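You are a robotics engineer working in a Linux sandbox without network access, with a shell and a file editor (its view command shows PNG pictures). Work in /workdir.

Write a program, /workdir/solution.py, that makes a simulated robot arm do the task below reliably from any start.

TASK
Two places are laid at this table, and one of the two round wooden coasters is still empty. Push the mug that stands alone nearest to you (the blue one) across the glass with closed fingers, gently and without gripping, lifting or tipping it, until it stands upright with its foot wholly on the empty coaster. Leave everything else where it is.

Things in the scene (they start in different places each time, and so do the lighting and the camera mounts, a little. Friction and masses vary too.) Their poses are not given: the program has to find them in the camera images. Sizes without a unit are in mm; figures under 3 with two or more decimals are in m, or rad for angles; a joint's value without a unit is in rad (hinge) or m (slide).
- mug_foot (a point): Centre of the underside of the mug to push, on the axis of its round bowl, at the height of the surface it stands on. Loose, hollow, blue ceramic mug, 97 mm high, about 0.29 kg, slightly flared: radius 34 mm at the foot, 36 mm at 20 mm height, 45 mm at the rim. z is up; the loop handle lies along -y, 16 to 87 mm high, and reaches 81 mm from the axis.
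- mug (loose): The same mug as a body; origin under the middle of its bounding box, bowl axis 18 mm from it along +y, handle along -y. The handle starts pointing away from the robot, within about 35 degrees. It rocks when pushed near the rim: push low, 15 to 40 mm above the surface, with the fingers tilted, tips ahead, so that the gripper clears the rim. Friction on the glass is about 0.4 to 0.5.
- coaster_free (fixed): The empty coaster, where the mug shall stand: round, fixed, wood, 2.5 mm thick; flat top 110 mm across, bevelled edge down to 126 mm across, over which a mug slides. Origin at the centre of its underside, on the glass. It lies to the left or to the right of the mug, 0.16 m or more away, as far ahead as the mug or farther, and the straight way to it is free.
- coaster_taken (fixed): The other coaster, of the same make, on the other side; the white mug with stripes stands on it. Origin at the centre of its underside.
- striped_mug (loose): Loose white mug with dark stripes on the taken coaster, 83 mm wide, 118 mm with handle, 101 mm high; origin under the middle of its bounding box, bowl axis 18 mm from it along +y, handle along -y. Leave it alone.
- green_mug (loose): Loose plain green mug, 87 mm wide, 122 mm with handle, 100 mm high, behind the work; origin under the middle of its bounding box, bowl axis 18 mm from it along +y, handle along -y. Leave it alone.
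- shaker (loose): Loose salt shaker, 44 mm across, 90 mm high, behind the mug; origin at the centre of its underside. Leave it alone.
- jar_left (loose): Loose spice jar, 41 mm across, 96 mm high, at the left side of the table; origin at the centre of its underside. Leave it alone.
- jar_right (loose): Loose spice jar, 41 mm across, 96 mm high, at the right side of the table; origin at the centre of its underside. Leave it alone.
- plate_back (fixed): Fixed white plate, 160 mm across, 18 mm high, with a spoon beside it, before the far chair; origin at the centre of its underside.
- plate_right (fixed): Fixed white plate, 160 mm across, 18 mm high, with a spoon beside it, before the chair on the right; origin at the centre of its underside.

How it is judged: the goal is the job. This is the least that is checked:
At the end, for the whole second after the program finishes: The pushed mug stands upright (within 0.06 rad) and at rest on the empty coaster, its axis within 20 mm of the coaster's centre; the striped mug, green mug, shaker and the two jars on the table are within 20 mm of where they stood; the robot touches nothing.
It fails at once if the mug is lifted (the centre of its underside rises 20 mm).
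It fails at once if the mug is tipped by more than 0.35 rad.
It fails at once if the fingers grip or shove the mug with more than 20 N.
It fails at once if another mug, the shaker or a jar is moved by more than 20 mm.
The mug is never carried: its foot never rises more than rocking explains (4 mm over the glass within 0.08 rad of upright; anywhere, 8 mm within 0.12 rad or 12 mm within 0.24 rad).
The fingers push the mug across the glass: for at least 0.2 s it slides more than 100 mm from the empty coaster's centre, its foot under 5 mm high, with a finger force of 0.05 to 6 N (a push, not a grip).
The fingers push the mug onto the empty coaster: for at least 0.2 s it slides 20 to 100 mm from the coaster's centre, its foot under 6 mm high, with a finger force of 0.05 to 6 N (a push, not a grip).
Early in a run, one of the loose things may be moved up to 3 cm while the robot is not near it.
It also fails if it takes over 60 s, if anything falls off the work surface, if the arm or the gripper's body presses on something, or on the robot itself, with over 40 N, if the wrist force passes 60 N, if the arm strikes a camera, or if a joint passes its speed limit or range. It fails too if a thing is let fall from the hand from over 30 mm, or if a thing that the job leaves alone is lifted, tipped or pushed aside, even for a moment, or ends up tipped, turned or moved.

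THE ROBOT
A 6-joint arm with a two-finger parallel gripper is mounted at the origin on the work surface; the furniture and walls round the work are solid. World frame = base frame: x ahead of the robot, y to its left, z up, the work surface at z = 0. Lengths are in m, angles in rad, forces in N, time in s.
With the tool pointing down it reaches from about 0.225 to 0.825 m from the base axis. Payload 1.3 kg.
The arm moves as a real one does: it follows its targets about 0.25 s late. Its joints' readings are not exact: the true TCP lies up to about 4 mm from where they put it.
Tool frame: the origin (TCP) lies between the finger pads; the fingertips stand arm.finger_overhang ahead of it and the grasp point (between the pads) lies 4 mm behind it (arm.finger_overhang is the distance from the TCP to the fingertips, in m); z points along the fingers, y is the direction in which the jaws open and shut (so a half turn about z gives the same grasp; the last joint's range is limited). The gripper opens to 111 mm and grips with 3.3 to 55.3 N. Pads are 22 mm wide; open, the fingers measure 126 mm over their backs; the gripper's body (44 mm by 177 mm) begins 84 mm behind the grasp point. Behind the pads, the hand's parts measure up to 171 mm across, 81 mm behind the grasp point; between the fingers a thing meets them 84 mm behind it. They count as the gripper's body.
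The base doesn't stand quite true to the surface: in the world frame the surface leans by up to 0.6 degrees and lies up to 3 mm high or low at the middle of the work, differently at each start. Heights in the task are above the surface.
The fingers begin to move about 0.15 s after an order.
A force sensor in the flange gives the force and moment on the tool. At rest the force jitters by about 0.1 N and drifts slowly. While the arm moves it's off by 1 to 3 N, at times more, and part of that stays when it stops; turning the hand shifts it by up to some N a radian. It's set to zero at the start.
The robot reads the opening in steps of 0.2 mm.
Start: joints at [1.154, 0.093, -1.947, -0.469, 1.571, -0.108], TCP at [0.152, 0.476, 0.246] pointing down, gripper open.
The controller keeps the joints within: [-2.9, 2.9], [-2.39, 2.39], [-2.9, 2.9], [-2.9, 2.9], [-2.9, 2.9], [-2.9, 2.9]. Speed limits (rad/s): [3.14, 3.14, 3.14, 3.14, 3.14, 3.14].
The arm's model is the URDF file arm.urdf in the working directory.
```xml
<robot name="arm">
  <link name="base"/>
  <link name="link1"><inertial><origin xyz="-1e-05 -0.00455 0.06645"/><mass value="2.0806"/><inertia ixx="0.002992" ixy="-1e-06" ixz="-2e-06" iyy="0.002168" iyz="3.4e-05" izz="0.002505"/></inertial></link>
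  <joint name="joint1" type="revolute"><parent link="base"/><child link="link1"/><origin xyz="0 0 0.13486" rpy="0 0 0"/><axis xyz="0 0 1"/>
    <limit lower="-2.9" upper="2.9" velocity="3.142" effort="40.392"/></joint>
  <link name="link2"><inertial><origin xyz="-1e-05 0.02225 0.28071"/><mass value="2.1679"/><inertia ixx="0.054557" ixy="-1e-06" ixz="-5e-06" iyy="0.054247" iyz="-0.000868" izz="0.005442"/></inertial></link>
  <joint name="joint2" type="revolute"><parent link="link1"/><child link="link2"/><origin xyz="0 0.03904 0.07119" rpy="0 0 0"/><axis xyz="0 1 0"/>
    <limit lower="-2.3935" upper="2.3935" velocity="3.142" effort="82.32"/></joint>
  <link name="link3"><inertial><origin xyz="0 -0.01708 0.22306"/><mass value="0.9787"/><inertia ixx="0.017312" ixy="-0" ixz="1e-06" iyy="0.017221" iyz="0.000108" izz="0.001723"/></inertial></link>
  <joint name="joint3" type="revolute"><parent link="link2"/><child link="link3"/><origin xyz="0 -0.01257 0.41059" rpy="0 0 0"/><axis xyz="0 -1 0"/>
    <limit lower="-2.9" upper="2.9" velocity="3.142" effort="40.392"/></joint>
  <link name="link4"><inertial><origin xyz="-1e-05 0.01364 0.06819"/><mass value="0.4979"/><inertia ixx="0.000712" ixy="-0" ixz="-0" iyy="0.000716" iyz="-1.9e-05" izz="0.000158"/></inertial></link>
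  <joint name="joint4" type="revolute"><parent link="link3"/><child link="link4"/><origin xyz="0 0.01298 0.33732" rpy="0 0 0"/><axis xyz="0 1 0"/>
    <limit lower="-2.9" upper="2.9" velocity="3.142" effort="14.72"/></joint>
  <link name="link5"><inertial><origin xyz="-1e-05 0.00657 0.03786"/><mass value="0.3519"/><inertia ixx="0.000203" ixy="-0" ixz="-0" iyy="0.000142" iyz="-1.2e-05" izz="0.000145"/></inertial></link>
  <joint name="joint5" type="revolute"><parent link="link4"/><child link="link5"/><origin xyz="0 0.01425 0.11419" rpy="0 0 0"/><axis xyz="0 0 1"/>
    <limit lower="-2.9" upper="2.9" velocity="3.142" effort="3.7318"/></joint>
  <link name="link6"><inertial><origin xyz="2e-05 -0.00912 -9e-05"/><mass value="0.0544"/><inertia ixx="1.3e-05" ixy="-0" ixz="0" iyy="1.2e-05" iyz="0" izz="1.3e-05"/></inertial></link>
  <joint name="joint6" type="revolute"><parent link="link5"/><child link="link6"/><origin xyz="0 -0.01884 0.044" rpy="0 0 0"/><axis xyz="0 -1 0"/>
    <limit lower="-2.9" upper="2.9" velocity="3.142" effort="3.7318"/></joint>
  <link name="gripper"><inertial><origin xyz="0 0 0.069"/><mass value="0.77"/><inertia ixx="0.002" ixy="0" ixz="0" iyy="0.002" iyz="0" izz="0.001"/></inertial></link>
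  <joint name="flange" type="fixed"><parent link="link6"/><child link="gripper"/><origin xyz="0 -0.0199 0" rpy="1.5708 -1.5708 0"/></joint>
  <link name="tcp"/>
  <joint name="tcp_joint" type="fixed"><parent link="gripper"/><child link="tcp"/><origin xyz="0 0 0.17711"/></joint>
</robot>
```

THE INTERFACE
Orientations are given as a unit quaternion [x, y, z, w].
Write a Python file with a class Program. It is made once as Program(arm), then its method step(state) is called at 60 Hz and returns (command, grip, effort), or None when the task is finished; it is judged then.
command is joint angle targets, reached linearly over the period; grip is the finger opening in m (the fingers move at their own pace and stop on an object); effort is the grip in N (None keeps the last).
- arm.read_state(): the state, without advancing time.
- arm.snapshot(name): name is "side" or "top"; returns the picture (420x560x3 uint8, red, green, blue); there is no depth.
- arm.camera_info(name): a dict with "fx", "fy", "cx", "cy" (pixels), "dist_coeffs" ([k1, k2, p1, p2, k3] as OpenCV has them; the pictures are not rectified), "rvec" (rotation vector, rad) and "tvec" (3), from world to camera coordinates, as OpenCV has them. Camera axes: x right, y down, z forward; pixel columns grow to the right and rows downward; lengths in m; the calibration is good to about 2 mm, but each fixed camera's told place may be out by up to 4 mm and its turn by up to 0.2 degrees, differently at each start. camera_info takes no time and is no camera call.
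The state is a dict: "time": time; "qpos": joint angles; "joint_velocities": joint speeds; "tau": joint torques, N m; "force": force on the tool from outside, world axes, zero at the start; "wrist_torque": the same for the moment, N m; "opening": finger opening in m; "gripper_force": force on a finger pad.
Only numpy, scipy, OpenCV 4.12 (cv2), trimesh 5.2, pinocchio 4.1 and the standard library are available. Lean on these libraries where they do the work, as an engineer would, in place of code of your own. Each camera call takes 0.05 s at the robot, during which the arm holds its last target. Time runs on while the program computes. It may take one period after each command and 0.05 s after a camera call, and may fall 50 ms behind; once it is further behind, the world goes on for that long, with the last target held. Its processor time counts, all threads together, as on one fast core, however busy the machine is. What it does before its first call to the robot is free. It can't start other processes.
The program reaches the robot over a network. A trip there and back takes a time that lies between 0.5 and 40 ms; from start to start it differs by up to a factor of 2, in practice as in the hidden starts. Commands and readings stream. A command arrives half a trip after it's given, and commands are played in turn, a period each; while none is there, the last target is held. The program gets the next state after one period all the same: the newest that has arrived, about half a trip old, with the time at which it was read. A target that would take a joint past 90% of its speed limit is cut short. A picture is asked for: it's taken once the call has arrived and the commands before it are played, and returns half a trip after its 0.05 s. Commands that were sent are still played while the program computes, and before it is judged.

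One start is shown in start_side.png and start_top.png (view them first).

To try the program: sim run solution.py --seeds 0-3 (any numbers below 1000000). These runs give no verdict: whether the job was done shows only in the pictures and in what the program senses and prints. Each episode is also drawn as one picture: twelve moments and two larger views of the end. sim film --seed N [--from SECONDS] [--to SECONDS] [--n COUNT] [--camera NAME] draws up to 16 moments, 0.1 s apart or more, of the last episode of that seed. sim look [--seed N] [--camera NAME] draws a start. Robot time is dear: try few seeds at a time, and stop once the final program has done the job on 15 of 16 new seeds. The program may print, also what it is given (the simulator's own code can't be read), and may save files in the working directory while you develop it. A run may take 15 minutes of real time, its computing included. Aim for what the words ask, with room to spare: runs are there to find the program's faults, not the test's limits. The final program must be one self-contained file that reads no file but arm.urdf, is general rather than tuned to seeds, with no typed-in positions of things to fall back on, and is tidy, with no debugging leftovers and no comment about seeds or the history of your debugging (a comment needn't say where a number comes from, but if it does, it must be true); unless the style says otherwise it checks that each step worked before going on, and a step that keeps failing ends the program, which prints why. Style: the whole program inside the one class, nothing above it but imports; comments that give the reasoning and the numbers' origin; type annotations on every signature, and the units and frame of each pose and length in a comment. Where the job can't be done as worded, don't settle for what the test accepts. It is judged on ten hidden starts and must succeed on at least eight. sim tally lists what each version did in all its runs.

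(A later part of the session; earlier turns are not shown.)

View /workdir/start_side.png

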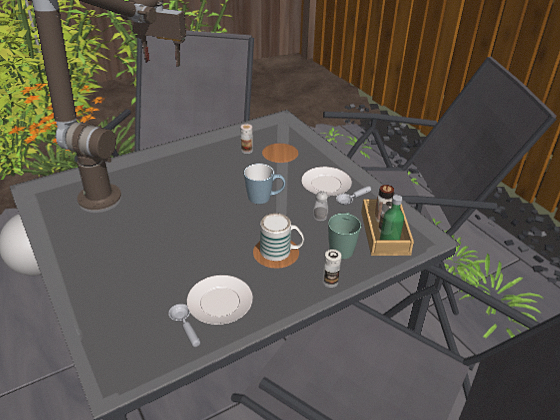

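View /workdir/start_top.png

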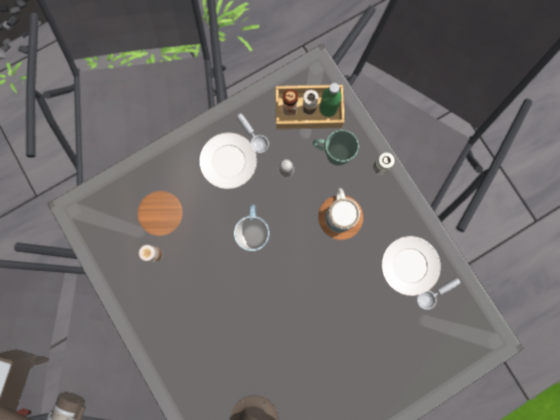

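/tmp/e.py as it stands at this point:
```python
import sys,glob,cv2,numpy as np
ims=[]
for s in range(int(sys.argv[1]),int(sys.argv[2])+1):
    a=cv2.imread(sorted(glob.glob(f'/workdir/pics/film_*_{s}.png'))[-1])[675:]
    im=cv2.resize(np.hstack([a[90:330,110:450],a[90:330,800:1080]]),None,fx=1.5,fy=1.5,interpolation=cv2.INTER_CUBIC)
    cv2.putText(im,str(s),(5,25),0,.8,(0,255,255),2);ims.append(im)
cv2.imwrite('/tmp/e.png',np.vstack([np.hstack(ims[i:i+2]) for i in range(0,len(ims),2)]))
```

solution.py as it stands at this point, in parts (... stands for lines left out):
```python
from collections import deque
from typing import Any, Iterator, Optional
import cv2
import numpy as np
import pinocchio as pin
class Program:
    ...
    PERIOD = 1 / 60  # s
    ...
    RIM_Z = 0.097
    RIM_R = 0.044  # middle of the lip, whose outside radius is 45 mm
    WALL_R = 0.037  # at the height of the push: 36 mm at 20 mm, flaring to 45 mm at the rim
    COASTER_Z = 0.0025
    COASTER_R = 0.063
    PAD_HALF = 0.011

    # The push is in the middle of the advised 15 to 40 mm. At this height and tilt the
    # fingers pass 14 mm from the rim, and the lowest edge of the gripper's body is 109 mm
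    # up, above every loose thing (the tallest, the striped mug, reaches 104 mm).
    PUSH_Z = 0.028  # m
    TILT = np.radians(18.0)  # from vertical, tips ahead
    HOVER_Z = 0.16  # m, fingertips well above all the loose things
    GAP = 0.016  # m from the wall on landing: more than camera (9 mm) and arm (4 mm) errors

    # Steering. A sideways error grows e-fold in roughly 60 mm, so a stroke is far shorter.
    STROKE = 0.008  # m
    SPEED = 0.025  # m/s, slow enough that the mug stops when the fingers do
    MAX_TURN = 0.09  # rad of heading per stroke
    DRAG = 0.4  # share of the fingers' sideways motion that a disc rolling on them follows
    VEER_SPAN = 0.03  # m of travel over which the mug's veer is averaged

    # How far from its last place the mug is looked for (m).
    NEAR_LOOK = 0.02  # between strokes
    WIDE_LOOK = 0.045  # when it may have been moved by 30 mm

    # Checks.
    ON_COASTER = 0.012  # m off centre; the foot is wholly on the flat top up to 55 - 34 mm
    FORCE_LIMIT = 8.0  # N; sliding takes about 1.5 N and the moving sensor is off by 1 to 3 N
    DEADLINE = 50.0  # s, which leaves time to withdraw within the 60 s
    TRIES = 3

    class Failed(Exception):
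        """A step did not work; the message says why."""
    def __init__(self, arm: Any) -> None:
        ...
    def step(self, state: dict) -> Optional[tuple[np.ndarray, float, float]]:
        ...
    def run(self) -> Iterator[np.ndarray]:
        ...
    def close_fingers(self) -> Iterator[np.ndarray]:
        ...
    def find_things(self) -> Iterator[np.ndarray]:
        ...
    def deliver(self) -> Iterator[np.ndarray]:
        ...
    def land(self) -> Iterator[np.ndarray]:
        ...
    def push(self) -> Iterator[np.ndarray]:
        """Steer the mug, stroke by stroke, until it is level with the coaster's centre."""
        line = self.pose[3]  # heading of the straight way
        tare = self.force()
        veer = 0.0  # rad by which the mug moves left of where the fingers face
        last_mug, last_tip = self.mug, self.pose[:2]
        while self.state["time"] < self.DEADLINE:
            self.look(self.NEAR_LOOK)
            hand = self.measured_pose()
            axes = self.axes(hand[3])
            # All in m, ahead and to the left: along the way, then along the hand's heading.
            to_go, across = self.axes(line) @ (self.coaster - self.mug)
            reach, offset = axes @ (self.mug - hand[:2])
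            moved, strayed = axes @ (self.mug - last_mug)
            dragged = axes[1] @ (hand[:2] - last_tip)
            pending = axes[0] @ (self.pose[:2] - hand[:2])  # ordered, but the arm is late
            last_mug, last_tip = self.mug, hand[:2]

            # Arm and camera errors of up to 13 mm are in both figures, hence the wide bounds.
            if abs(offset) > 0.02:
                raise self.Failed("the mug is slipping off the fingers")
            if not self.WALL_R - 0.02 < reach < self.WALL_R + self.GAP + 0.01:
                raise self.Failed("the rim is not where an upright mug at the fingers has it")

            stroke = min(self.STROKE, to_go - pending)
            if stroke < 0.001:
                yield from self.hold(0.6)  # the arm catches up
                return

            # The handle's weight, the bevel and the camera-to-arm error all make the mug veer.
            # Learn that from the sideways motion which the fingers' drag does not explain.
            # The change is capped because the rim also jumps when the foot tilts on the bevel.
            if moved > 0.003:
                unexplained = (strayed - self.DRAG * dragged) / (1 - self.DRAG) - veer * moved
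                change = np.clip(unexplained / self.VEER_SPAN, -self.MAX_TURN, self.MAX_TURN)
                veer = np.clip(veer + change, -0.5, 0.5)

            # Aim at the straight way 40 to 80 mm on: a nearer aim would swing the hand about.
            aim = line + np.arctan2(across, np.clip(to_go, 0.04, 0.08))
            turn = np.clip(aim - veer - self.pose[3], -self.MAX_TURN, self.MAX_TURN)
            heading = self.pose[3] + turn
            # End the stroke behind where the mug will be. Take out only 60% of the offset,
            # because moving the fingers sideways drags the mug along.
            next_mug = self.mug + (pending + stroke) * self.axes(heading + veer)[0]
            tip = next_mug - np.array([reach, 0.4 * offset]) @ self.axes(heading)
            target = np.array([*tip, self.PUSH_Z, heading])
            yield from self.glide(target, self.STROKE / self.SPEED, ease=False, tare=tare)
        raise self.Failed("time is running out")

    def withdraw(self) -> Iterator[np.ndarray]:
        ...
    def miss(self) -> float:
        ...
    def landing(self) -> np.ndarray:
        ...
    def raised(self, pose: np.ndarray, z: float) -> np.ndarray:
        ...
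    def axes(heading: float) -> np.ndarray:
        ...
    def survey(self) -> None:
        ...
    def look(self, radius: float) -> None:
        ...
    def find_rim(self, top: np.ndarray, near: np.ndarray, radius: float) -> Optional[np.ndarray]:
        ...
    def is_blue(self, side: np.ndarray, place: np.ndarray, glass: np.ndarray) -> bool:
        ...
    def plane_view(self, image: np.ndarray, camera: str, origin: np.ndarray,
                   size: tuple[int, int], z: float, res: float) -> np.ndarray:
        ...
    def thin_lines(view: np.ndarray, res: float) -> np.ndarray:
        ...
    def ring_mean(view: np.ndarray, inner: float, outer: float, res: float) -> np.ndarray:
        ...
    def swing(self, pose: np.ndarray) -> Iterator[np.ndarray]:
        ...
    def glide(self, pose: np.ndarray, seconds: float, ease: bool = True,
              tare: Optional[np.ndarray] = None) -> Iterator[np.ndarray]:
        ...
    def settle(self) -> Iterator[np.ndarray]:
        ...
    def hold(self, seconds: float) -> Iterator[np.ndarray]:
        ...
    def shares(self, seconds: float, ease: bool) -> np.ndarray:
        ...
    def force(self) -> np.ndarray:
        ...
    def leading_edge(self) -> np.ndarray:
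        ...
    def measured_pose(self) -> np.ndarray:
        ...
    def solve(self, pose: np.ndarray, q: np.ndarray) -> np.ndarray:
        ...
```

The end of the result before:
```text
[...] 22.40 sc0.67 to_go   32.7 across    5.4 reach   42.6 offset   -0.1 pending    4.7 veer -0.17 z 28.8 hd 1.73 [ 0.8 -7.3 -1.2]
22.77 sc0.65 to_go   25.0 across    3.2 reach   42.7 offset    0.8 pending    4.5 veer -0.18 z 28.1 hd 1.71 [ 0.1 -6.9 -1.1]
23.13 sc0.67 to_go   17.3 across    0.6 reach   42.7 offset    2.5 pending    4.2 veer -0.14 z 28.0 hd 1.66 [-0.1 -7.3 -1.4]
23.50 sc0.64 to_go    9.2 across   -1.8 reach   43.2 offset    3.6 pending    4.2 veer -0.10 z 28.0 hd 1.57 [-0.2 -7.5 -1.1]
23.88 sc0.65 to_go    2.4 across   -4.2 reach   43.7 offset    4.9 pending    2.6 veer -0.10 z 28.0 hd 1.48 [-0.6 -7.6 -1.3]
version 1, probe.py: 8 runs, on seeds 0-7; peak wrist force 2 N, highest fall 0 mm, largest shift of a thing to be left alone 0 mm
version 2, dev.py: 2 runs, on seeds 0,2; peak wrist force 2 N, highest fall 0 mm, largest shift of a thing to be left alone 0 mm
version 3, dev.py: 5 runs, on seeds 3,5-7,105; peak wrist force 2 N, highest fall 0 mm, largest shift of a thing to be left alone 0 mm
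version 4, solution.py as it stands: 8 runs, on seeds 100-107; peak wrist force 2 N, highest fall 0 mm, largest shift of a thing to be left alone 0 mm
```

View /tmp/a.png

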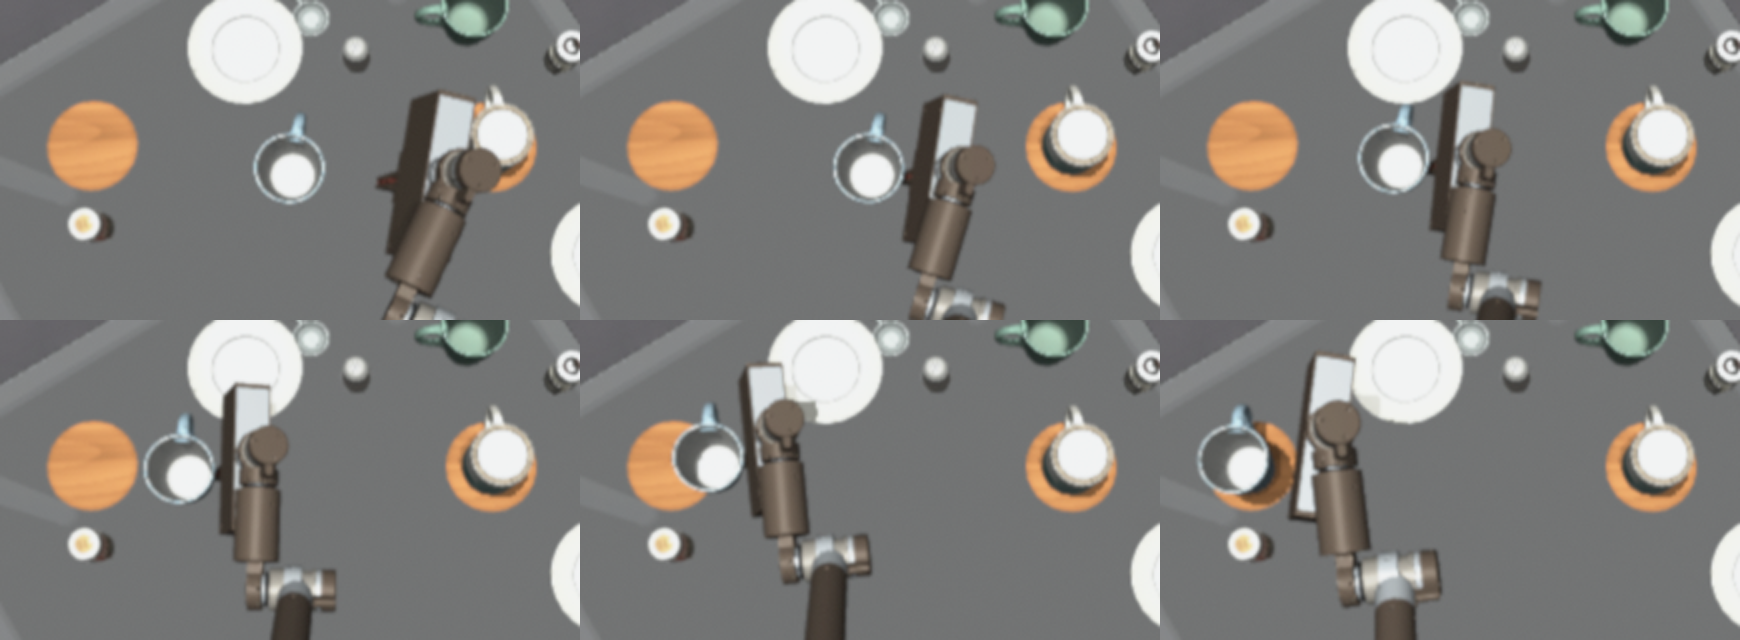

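```bash
cd /workdir; cat > /tmp/qs2.py <<'E'
import numpy as np, itertools,sys
from collections import deque
from multiprocessing import Pool
U=lambda a:np.array([np.cos(a),np.sin(a)]); P=lambda v:np.array([-v[1],v[0]])
src=open('/workdir/solution.py').read()
def make(lo,hi,freeze,fade,span,keep):
    s=src.replace("np.clip(to_go, 0.04, 0.08)",f"np.clip(to_go,{lo},{hi})")
    if freeze: s=s.replace("if moved > 0.003:",f"if moved > 0.003 and to_go>0.097:" if freeze==2 else "if moved > 0.003 and not 0.04<to_go<0.097:")
    if fade: s=s.replace("heading = self.pose[3] + turn",f"heading = self.pose[3] + turn*np.clip((to_go-0.01)/{fade},0,1)")
    s=s.replace("VEER_SPAN = 0.03",f"VEER_SPAN = {span}").replace("0.4 * offset",f"{keep} * offset")
    ns={};exec(s,ns);return ns['Program']
def run(B,rng):
    r=.037;c=rng.uniform(.024,.034);mu=rng.uniform(.5,1.2);w=rng.uniform(.002,.006);e=rng.uniform(.002,.007)
    bias=rng.normal(0,.003,2);D=rng.uniform(.16,.3);jump=rng.uniform(0,.004);drift=rng.uniform(0,.15)
    class S(B):
        def __init__(s):
            s.m=np.zeros(2);s.th=rng.uniform(.6,2.1);s.pose=np.array([-.053,0,.028,0]);s.act=s.pose.copy();s.buf=deque([s.pose]*3,3)
            s.coaster=np.array([D,0]);s.mug=s.m.copy();s.state={'time':0};s.q=0
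        def force(s):return np.zeros(3)
        def measured_pose(s):return s.act.copy()
        def look(s,r):
            g=D-s.m[0];s.mug=s.m+rng.normal(0,.0003,2)+(np.array([-.004,jump]) if .052<g<.088 else 0)
            s.tick();s.tick()
        def glide(s,p,t,ease,tare):
            a=s.pose
            for k in np.linspace(0,1,11)[1:]: s.pose=a+k*(p-a);s.tick()
            yield 0
        def hold(s,t):
            for _ in range(20):s.tick()
            yield 0
        def tick(s):
            s.state['time']+=1/30;s.buf.append(s.pose);new=s.act+.2*(s.buf[0]-s.act);dp=(new-s.act)[:2];s.act=new
            m=s.m;ps=new[3];p=new[:2]+bias
            l=np.clip((m-p)@P(U(ps)),-w,w);cp=p+l*P(U(ps));d=m-cp;pen=r-np.linalg.norm(d)
            if pen<=0:return
            N=d/np.linalg.norm(d);T=P(N);J=P(cp-(m+e*U(s.th)));A=np.eye(2)+np.outer(J,J)/c**2
            f=np.linalg.solve(A,pen*N+(dp@T)*T*min(1,pen/max(dp@N,1e-9)))
            if abs(f@T)>mu*(f@N): f=N+mu*np.sign(f@T)*T;f*=pen/(N@A@f)
            om=J@f/c**2;s.m=m+f-om*P(e*U(s.th));s.th+=om
            if .052<D-m[0]<.092:s.m[1]+=pen*(drift+m[1]/.08)
    s=S()
    try:list(s.push())
    except B.Failed:return .05
    return np.linalg.norm(s.m-s.coaster)
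def go(a):
    B=make(*a);rng=np.random.default_rng(0);R=[run(B,rng) for _ in range(40)]
    return a,np.round(np.percentile(R,[50,90,100])*1e3,1)
with Pool(4) as p:
    for a,r in p.map(go,[(lo,.08,*x) for lo in(.04,.06,.08) for x in itertools.product((0,1,2),(0,.03),(.03,.05),(.4,))]):print(a,r)
E
OMP_NUM_THREADS=1 python3 /tmp/qs2.py
```

```text
(0.04, 0.08, 0, 0, 0.03, 0.4) [ 4.   6.8 14.6]
(0.04, 0.08, 0, 0, 0.05, 0.4) [ 3.6  9.1 19.8]
(0.04, 0.08, 0, 0.03, 0.03, 0.4) [2.6 6.1 7.8]
(0.04, 0.08, 0, 0.03, 0.05, 0.4) [ 2.6  7.9 38.1]
(0.04, 0.08, 1, 0, 0.03, 0.4) [ 2.7  7.5 18. ]
(0.04, 0.08, 1, 0, 0.05, 0.4) [ 4.2 11.2 50. ]
(0.04, 0.08, 1, 0.03, 0.03, 0.4) [ 4.  13.2 40.2]
(0.04, 0.08, 1, 0.03, 0.05, 0.4) [ 4.4 10.9 50. ]
(0.04, 0.08, 2, 0, 0.03, 0.4) [ 3.9 13.3 39.8]
(0.04, 0.08, 2, 0, 0.05, 0.4) [ 4.1 10.1 50. ]
(0.04, 0.08, 2, 0.03, 0.03, 0.4) [ 5.1 12.3 38.6]
(0.04, 0.08, 2, 0.03, 0.05, 0.4) [ 4.3 10.3 50. ]
(0.06, 0.08, 0, 0, 0.03, 0.4) [ 3.2  5.7 13.5]
(0.06, 0.08, 0, 0, 0.05, 0.4) [2.7 7.7 9.8]
(0.06, 0.08, 0, 0.03, 0.03, 0.4) [3.  5.4 6.2]
(0.06, 0.08, 0, 0.03, 0.05, 0.4) [ 2.2  8.1 38. ]
(0.06, 0.08, 1, 0, 0.03, 0.4) [ 6.5 13.6 42.4]
(0.06, 0.08, 1, 0, 0.05, 0.4) [ 6.4 12.3 50. ]
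(0.06, 0.08, 1, 0.03, 0.03, 0.4) [ 6.6 13.5 40.2]
(0.06, 0.08, 1, 0.03, 0.05, 0.4) [ 6.7 11.9 50. ]
(0.06, 0.08, 2, 0, 0.03, 0.4) [ 4.2 10.7 20.5]
(0.06, 0.08, 2, 0, 0.05, 0.4) [ 6.5 11.4 50. ]
(0.06, 0.08, 2, 0.03, 0.03, 0.4) [ 4.4 10.7 20.5]
(0.06, 0.08, 2, 0.03, 0.05, 0.4) [ 6.7 11.2 50. ]
(0.08, 0.08, 0, 0, 0.03, 0.4) [ 2.9  4.9 12.8]
(0.08, 0.08, 0, 0, 0.05, 0.4) [ 2.8  8.1 21.4]
(0.08, 0.08, 0, 0.03, 0.03, 0.4) [ 2.6  5.2 12.5]
(0.08, 0.08, 0, 0.03, 0.05, 0.4) [ 2.4  8.3 37.8]
(0.08, 0.08, 1, 0, 0.03, 0.4) [ 6.1 11.4 22.9]
(0.08, 0.08, 1, 0, 0.05, 0.4) [ 6.6 11.3 25.6]
(0.08, 0.08, 1, 0.03, 0.03, 0.4) [ 6.2 11.  21.9]
(0.08, 0.08, 1, 0.03, 0.05, 0.4) [ 6.7 14.9 25.9]
(0.08, 0.08, 2, 0, 0.03, 0.4) [ 6.1 10.9 20.4]
(0.08, 0.08, 2, 0, 0.05, 0.4) [ 6.1 15.6 24.8]
(0.08, 0.08, 2, 0.03, 0.03, 0.4) [ 6.1 10.8 20.3]
(0.08, 0.08, 2, 0.03, 0.05, 0.4) [ 6.8 14.7 34.2]
```

```bash
cd /workdir; sed -i 's/for _ in range(40)\]/for _ in range(100)]/; s/\[50,90,100\]/[50,90,97,100]/; s/p.map(go,.*):print/p.map(go,[(*l,0,*x) for l in((.06,.08),(.06,.06),(.08,.08)) for x in itertools.product((.02,.035),(.02,.03),(.1,.4,.7))]):print/' /tmp/qs2.py; OMP_NUM_THREADS=1 python3 /tmp/qs2.py
```

```text
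(0.06, 0.08, 0, 0.02, 0.02, 0.1) [ 3.3  7.1  8.9 10. ]
(0.06, 0.08, 0, 0.02, 0.02, 0.4) [ 3.1  9.3 16.7 31.5]
(0.06, 0.08, 0, 0.02, 0.02, 0.7) [ 3.3  8.2 15.2 50. ]
(0.06, 0.08, 0, 0.02, 0.03, 0.1) [ 3.   7.6 12.3 27.7]
(0.06, 0.08, 0, 0.02, 0.03, 0.4) [ 2.9  6.1  8.5 50. ]
(0.06, 0.08, 0, 0.02, 0.03, 0.7) [ 2.9  9.  16.8 50. ]
(0.06, 0.08, 0, 0.035, 0.02, 0.1) [ 3.2  7.5  9.  24.5]
(0.06, 0.08, 0, 0.035, 0.02, 0.4) [ 3.2  8.3 13.8 32. ]
(0.06, 0.08, 0, 0.035, 0.02, 0.7) [ 3.4  8.4 19.6 50. ]
(0.06, 0.08, 0, 0.035, 0.03, 0.1) [ 2.8  7.5  9.1 23. ]
(0.06, 0.08, 0, 0.035, 0.03, 0.4) [ 2.8  5.9  7.3 12.2]
(0.06, 0.08, 0, 0.035, 0.03, 0.7) [ 3.1  8.9 16.8 50. ]
(0.06, 0.06, 0, 0.02, 0.02, 0.1) [ 3.4 10.2 16.1 50.4]
(0.06, 0.06, 0, 0.02, 0.02, 0.4) [ 4.3 10.3 12.4 29.1]
(0.06, 0.06, 0, 0.02, 0.02, 0.7) [ 3.5  9.3 30.  50. ]
(0.06, 0.06, 0, 0.02, 0.03, 0.1) [ 3.7  8.4 12.8 17.2]
(0.06, 0.06, 0, 0.02, 0.03, 0.4) [ 3.2  7.5 14.6 33.7]
(0.06, 0.06, 0, 0.02, 0.03, 0.7) [ 3.3 11.7 50.  50. ]
(0.06, 0.06, 0, 0.035, 0.02, 0.1) [ 4.  10.8 16.5 19.3]
(0.06, 0.06, 0, 0.035, 0.02, 0.4) [ 4.5  7.8 15.9 50.3]
(0.06, 0.06, 0, 0.035, 0.02, 0.7) [ 3.2  9.  32.  50. ]
(0.06, 0.06, 0, 0.035, 0.03, 0.1) [ 3.7  8.7 12.6 16.5]
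(0.06, 0.06, 0, 0.035, 0.03, 0.4) [ 3.2  7.4 15.  33.2]
(0.06, 0.06, 0, 0.035, 0.03, 0.7) [ 3.5 11.7 50.  50. ]
(0.08, 0.08, 0, 0.02, 0.02, 0.1) [ 2.9  6.2 13.2 26.4]
(0.08, 0.08, 0, 0.02, 0.02, 0.4) [ 3.4  6.6 13.9 30.4]
(0.08, 0.08, 0, 0.02, 0.02, 0.7) [ 2.8  8.5 50.  50. ]
(0.08, 0.08, 0, 0.02, 0.03, 0.1) [ 2.5  4.7 11.4 27.7]
(0.08, 0.08, 0, 0.02, 0.03, 0.4) [ 2.6  7.5 13.9 23.7]
(0.08, 0.08, 0, 0.02, 0.03, 0.7) [ 2.7 14.5 50.  50. ]
(0.08, 0.08, 0, 0.035, 0.02, 0.1) [ 2.9  6.1 11.7 26.4]
(0.08, 0.08, 0, 0.035, 0.02, 0.4) [ 2.6  6.8 13.  31.5]
(0.08, 0.08, 0, 0.035, 0.02, 0.7) [ 2.9  7.7 20.7 50. ]
(0.08, 0.08, 0, 0.035, 0.03, 0.1) [ 2.3  5.7  8.3 22.8]
(0.08, 0.08, 0, 0.035, 0.03, 0.4) [ 2.6  6.3 10.3 23.3]
(0.08, 0.08, 0, 0.035, 0.03, 0.7) [ 2.8 14.6 50.  50. ]
```

```bash
cd /workdir; python3 - <<'E'
s=open('solution.py').read()
def rep(a,b):
    global s
    assert s.count(a)==1,a
    s=s.replace(a,b)
rep("way 40 to 80 mm on","way 60 to 80 mm on")
rep("np.clip(to_go, 0.04, 0.08)","np.clip(to_go, 0.06, 0.08)")
rep('''            heading = self.pose[3] + turn
''','''            # Turning first drags the mug the wrong way and pays off only some 30 mm later,
            # so it is faded out between 45 and 10 mm from the end.
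            heading = self.pose[3] + turn * np.clip((to_go - 0.01) / 0.035, 0.0, 1.0)
''')
rep("ON_COASTER = 0.012","ON_COASTER = 0.015")
rep("fingers pass 14 mm from the rim, and the lowest edge of the gripper's body is 109 mm\n    # up, above every loose thing (the tallest, the striped mug, reaches 104 mm).",
    "fingers pass 14 mm from the rim, and the lowest edge of the gripper's body is 109 mm\n    # up, above the mugs, jars and shaker (the tallest, the striped mug, reaches 104 mm).")
open('solution.py','w').write(s)
E
sim run solution.py --seeds 200-207 | grep -v drawn; python3 /tmp/e.py 200 207
```

View /tmp/e.png

```text
seed 200: ran (28.9 s, 0.09 s of it while the program computed)
  peaks (forces smoothed over 0.04 s; joint_speed as a share of its limit): {'wrist_N': 2.24, 'joint_speed': 0.29}
  printed:
    Done: the mug stands 2.8 mm from the coaster's centre.
seed 201: ran (25.55 s, 0.07 s of it while the program computed)
  peaks (forces smoothed over 0.04 s; joint_speed as a share of its limit): {'wrist_N': 1.73, 'joint_speed': 0.26}
  printed:
    Done: the mug stands 1.1 mm from the coaster's centre.
seed 202: ran (29.74 s, 0.23 s of it while the program computed)
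  peaks (forces smoothed over 0.04 s; joint_speed as a share of its limit): {'wrist_N': 1.96, 'joint_speed': 0.23}
  printed:
    Done: the mug stands 1.4 mm from the coaster's centre.
seed 203: ran (30.32 s, 0.07 s of it while the program computed)
  peaks (forces smoothed over 0.04 s; joint_speed as a share of its limit): {'wrist_N': 1.95, 'joint_speed': 0.23}
  printed:
    Done: the mug stands 3.6 mm from the coaster's centre.
seed 204: ran (27.8 s, 0.11 s of it while the program computed)
  peaks (forces smoothed over 0.04 s; joint_speed as a share of its limit): {'wrist_N': 1.63, 'joint_speed': 0.27}
  printed:
    Done: the mug stands 2.3 mm from the coaster's centre.
seed 205: ran (26.65 s, 0.07 s of it while the program computed)
  peaks (forces smoothed over 0.04 s; joint_speed as a share of its limit): {'wrist_N': 1.15, 'joint_speed': 0.27}
  printed:
    Done: the mug stands 1.9 mm from the coaster's centre.
seed 206: ran (27.77 s, 0.07 s of it while the program computed)
  peaks (forces smoothed over 0.04 s; joint_speed as a share of its limit): {'wrist_N': 1.57, 'joint_speed': 0.21}
  printed:
    Done: the mug stands 6.1 mm from the coaster's centre.
seed 207: ran (27.38 s, 0.07 s of it while the program computed)
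  peaks (forces smoothed over 0.04 s; joint_speed as a share of its limit): {'wrist_N': 2.08, 'joint_speed': 0.27}
  printed:
    Done: the mug stands 3.8 mm from the coaster's centre.
8 run
```

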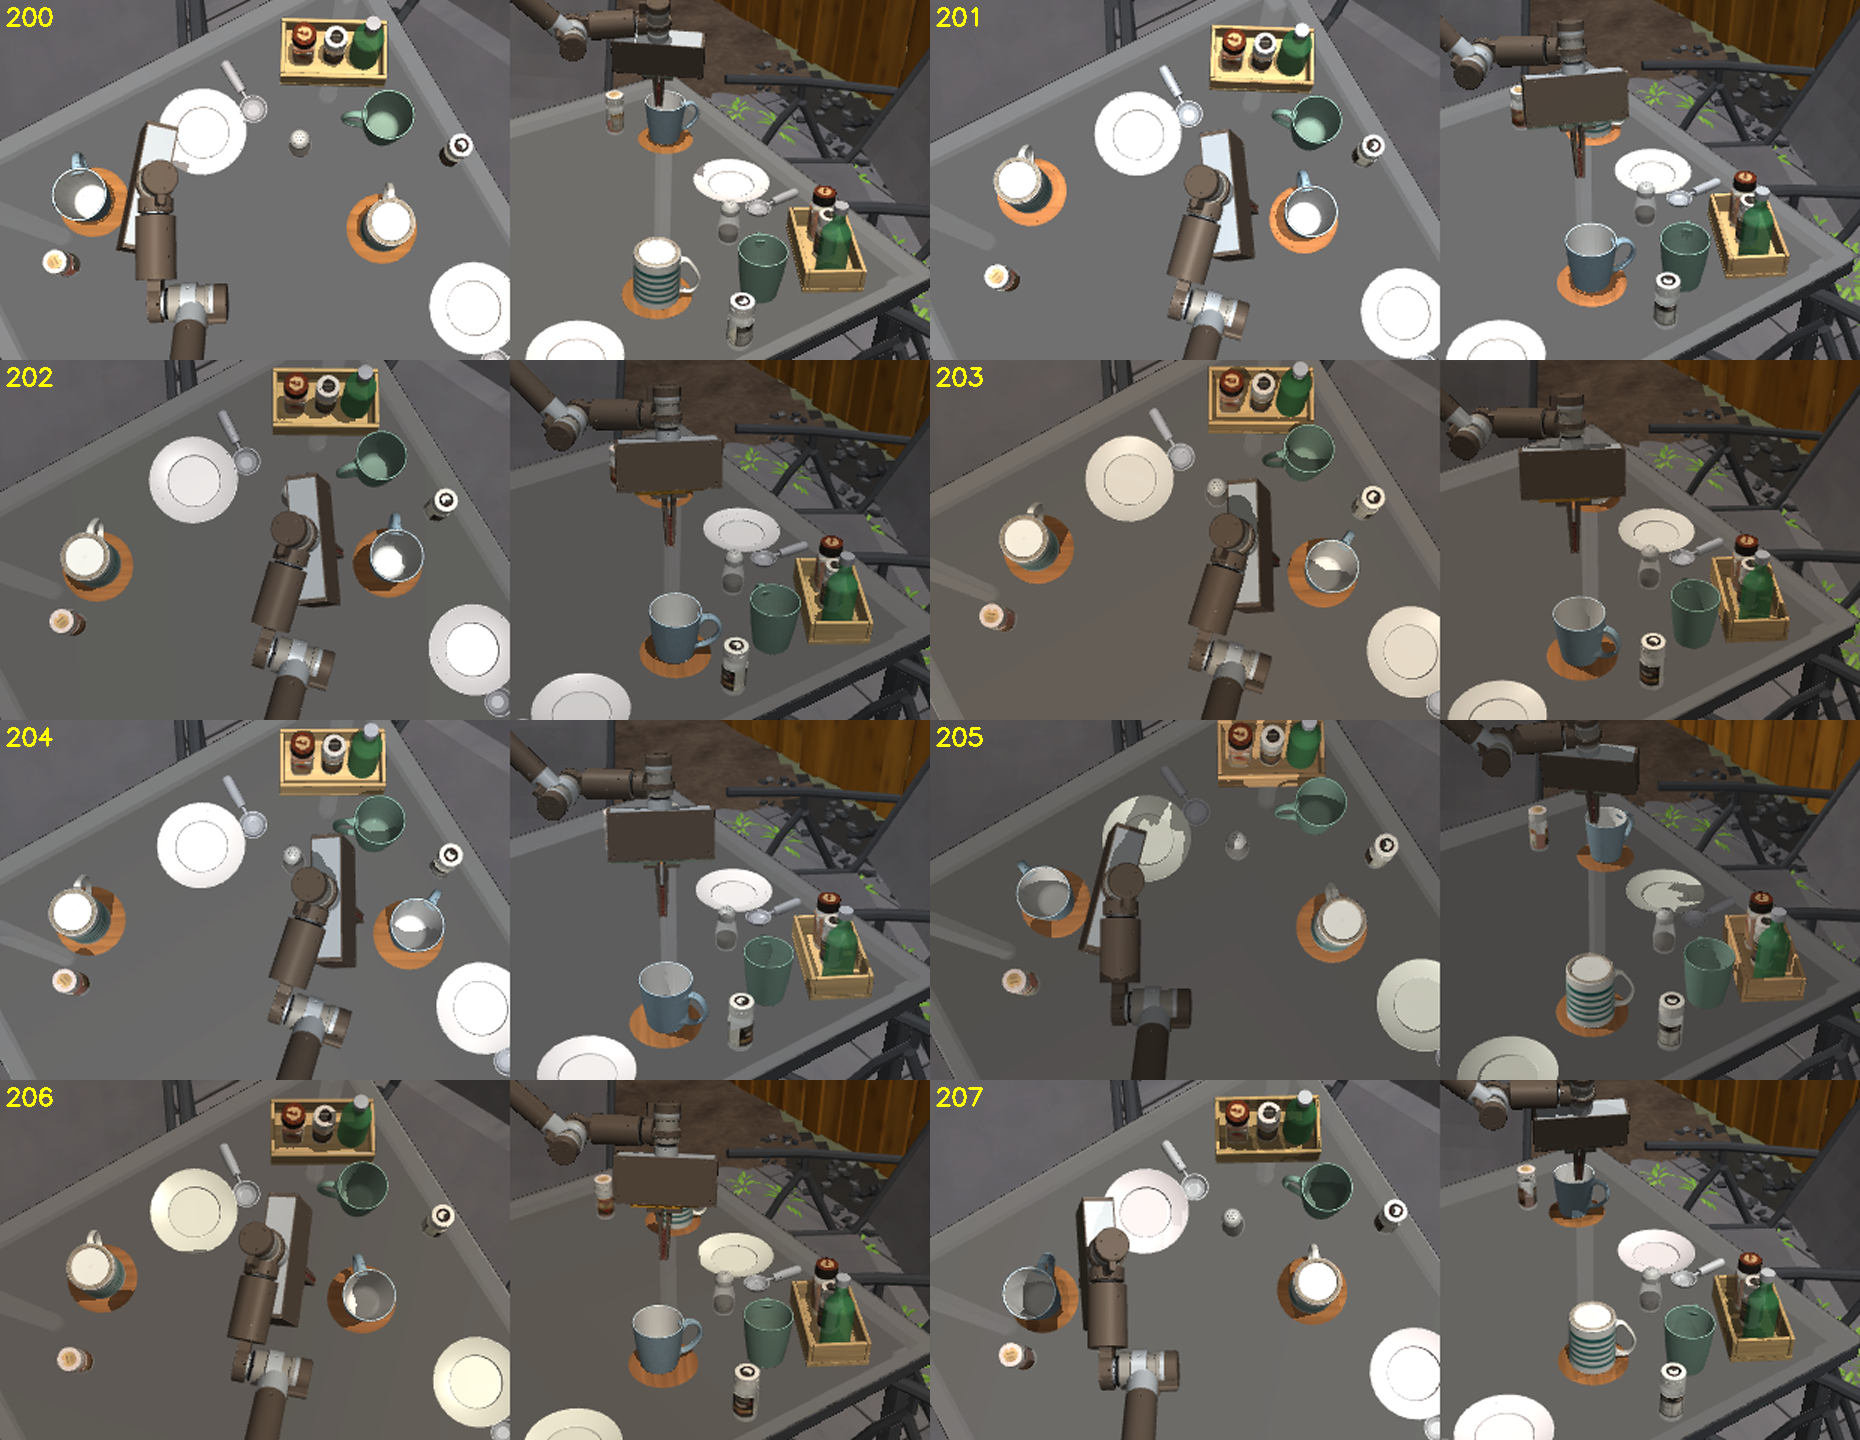

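```bash
cd /workdir; sim run solution.py --seeds 208-215 | grep -v drawn; python3 /tmp/e.py 208 215; sim tally
```

View /tmp/e.png

```text
seed 208: ran (23.74 s, 0.11 s of it while the program computed)
  peaks (forces smoothed over 0.04 s; joint_speed as a share of its limit): {'wrist_N': 1.17, 'joint_speed': 0.27}
  printed:
    Done: the mug stands 3.2 mm from the coaster's centre.
seed 209: ran (27.94 s, 0.27 s of it while the program computed)
  peaks (forces smoothed over 0.04 s; joint_speed as a share of its limit): {'wrist_N': 1.67, 'joint_speed': 0.22}
  printed:
    Done: the mug stands 4.9 mm from the coaster's centre.
seed 210: ran (26.35 s, 0.13 s of it while the program computed)
  peaks (forces smoothed over 0.04 s; joint_speed as a share of its limit): {'wrist_N': 1.43, 'joint_speed': 0.26}
  printed:
    Done: the mug stands 6.8 mm from the coaster's centre.
seed 211: ran (26.81 s, 0.21 s of it while the program computed)
  peaks (forces smoothed over 0.04 s; joint_speed as a share of its limit): {'wrist_N': 1.81, 'joint_speed': 0.28}
  printed:
    Done: the mug stands 2.1 mm from the coaster's centre.
seed 212: ran (30.31 s, 0.05 s of it while the program computed)
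  peaks (forces smoothed over 0.04 s; joint_speed as a share of its limit): {'wrist_N': 1.96, 'joint_speed': 0.22}
  printed:
    Done: the mug stands 2.5 mm from the coaster's centre.
seed 213: ran (29.26 s, 0.11 s of it while the program computed)
  peaks (forces smoothed over 0.04 s; joint_speed as a share of its limit): {'wrist_N': 1.57, 'joint_speed': 0.27}
  printed:
    Done: the mug stands 1.0 mm from the coaster's centre.
seed 214: ran (30.37 s, 0.11 s of it while the program computed)
  peaks (forces smoothed over 0.04 s; joint_speed as a share of its limit): {'wrist_N': 1.95, 'joint_speed': 0.27}
  printed:
    Done: the mug stands 6.7 mm from the coaster's centre.
seed 215: ran (27.02 s, 0.06 s of it while the program computed)
  peaks (forces smoothed over 0.04 s; joint_speed as a share of its limit): {'wrist_N': 2.18, 'joint_speed': 0.24}
  printed:
    Done: the mug stands 1.5 mm from the coaster's centre.
8 run
version 1, probe.py: 8 runs, on seeds 0-7; peak wrist force 2 N, highest fall 0 mm, largest shift of a thing to be left alone 0 mm
version 2, dev.py: 2 runs, on seeds 0,2; peak wrist force 2 N, highest fall 0 mm, largest shift of a thing to be left alone 0 mm
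version 3, dev.py: 5 runs, on seeds 3,5-7,105; peak wrist force 2 N, highest fall 0 mm, largest shift of a thing to be left alone 0 mm
version 4, solution.py: 8 runs, on seeds 100-107; peak wrist force 2 N, highest fall 0 mm, largest shift of a thing to be left alone 0 mm
version 5, solution.py as it stands: 16 runs, on seeds 200-215; peak wrist force 2 N, highest fall 0 mm, largest shift of a thing to be left alone 0 mm
```

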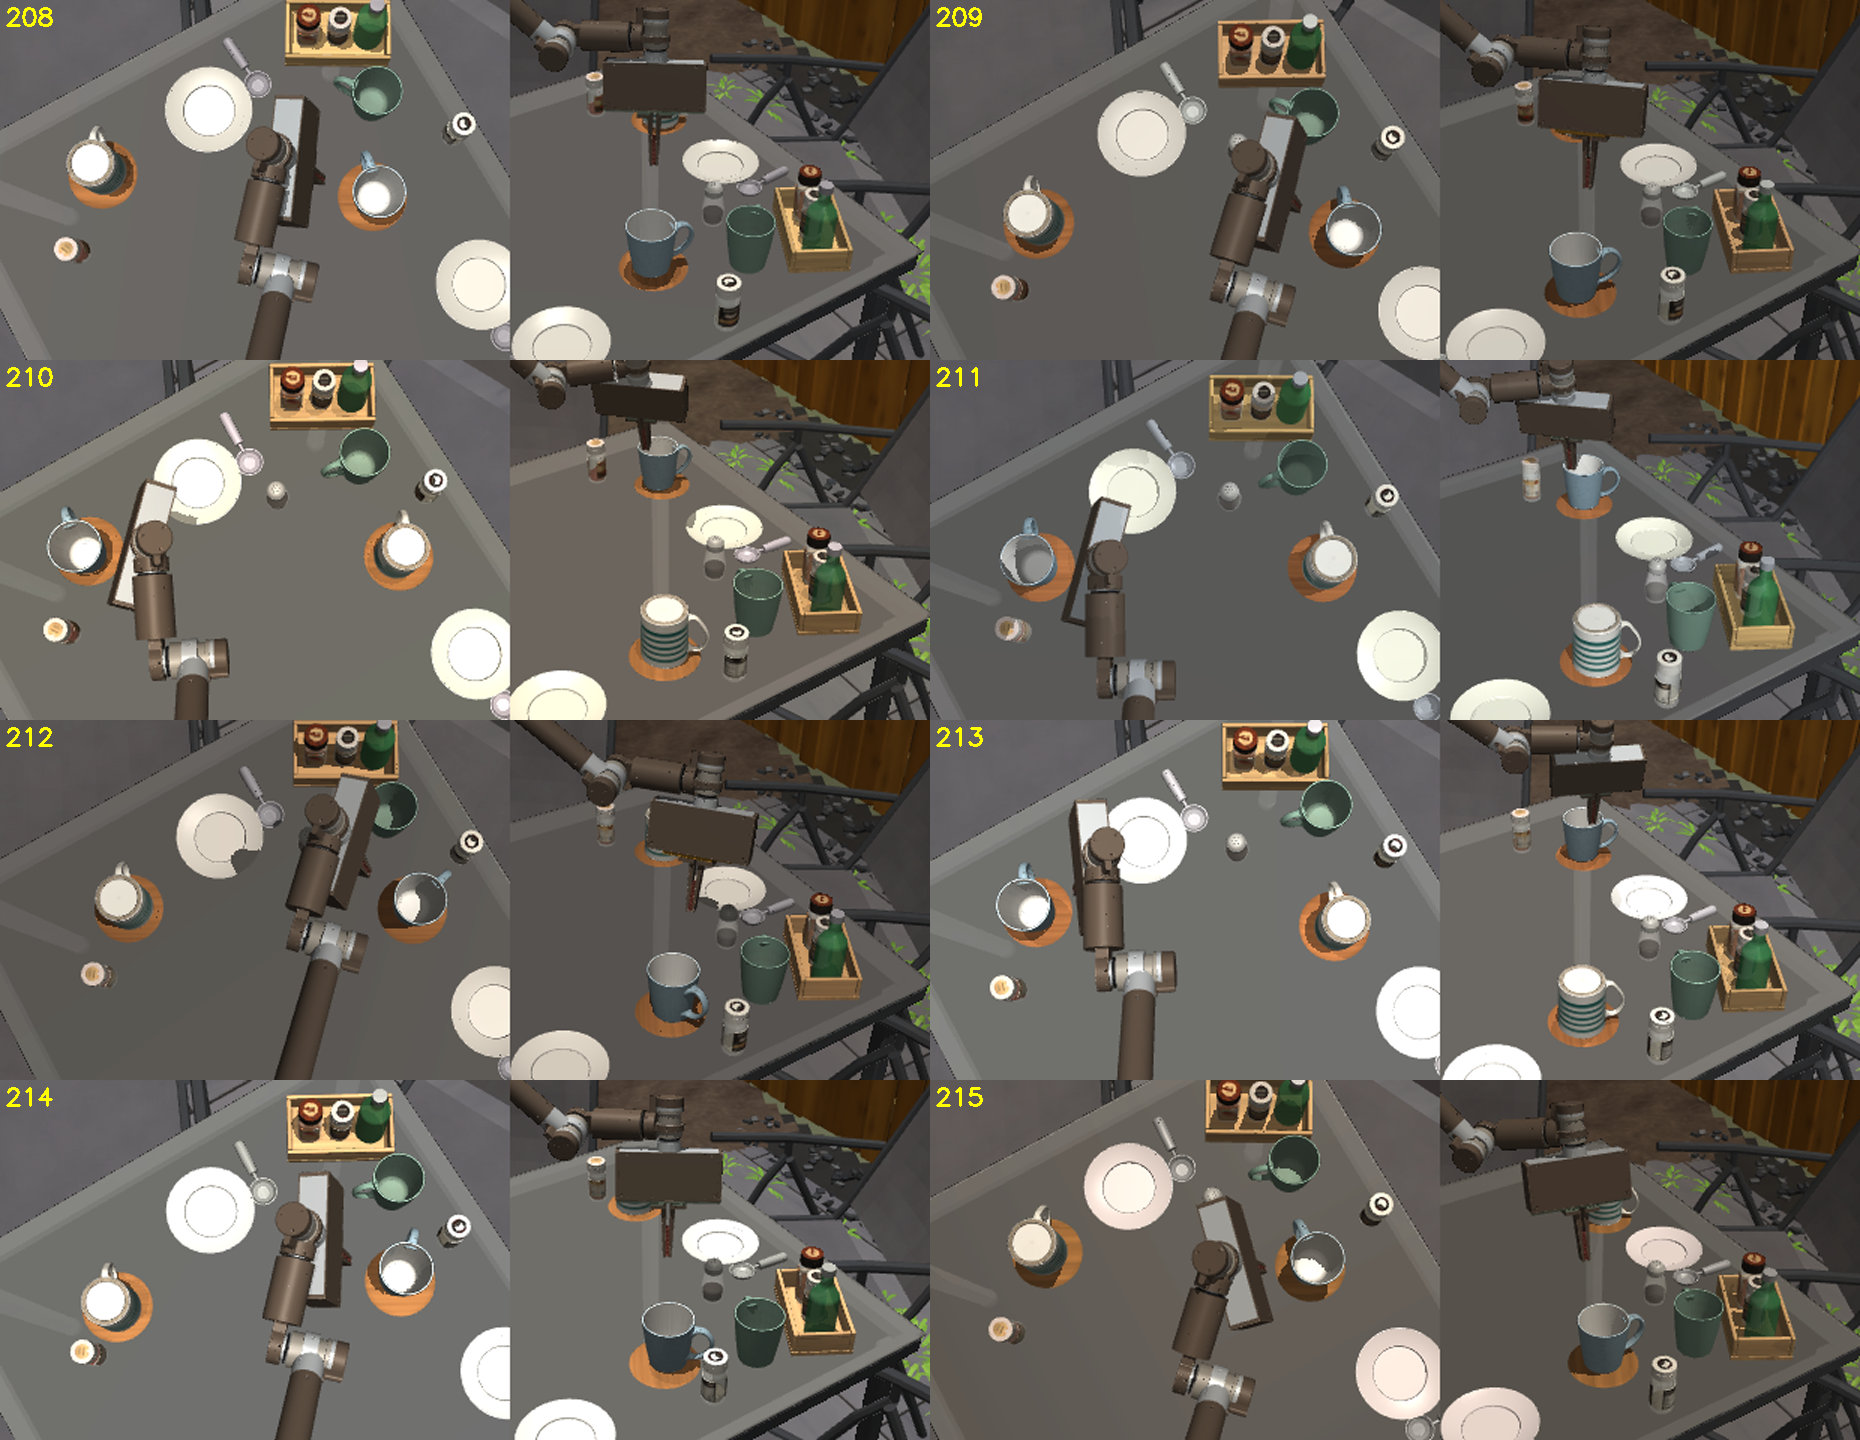

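```bash
cd /workdir; rm -rf probe.py dev.py data old __pycache__; ls; grep -niE "seed|debug|note\(" solution.py; sim tally | tail -1
```

```text
arm.urdf
pics
solution.py
start_side.png
start_top.png
version 5, solution.py as it stands: 16 runs, on seeds 200-215; peak wrist force 2 N, highest fall 0 mm, largest shift of a thing to be left alone 0 mm
```

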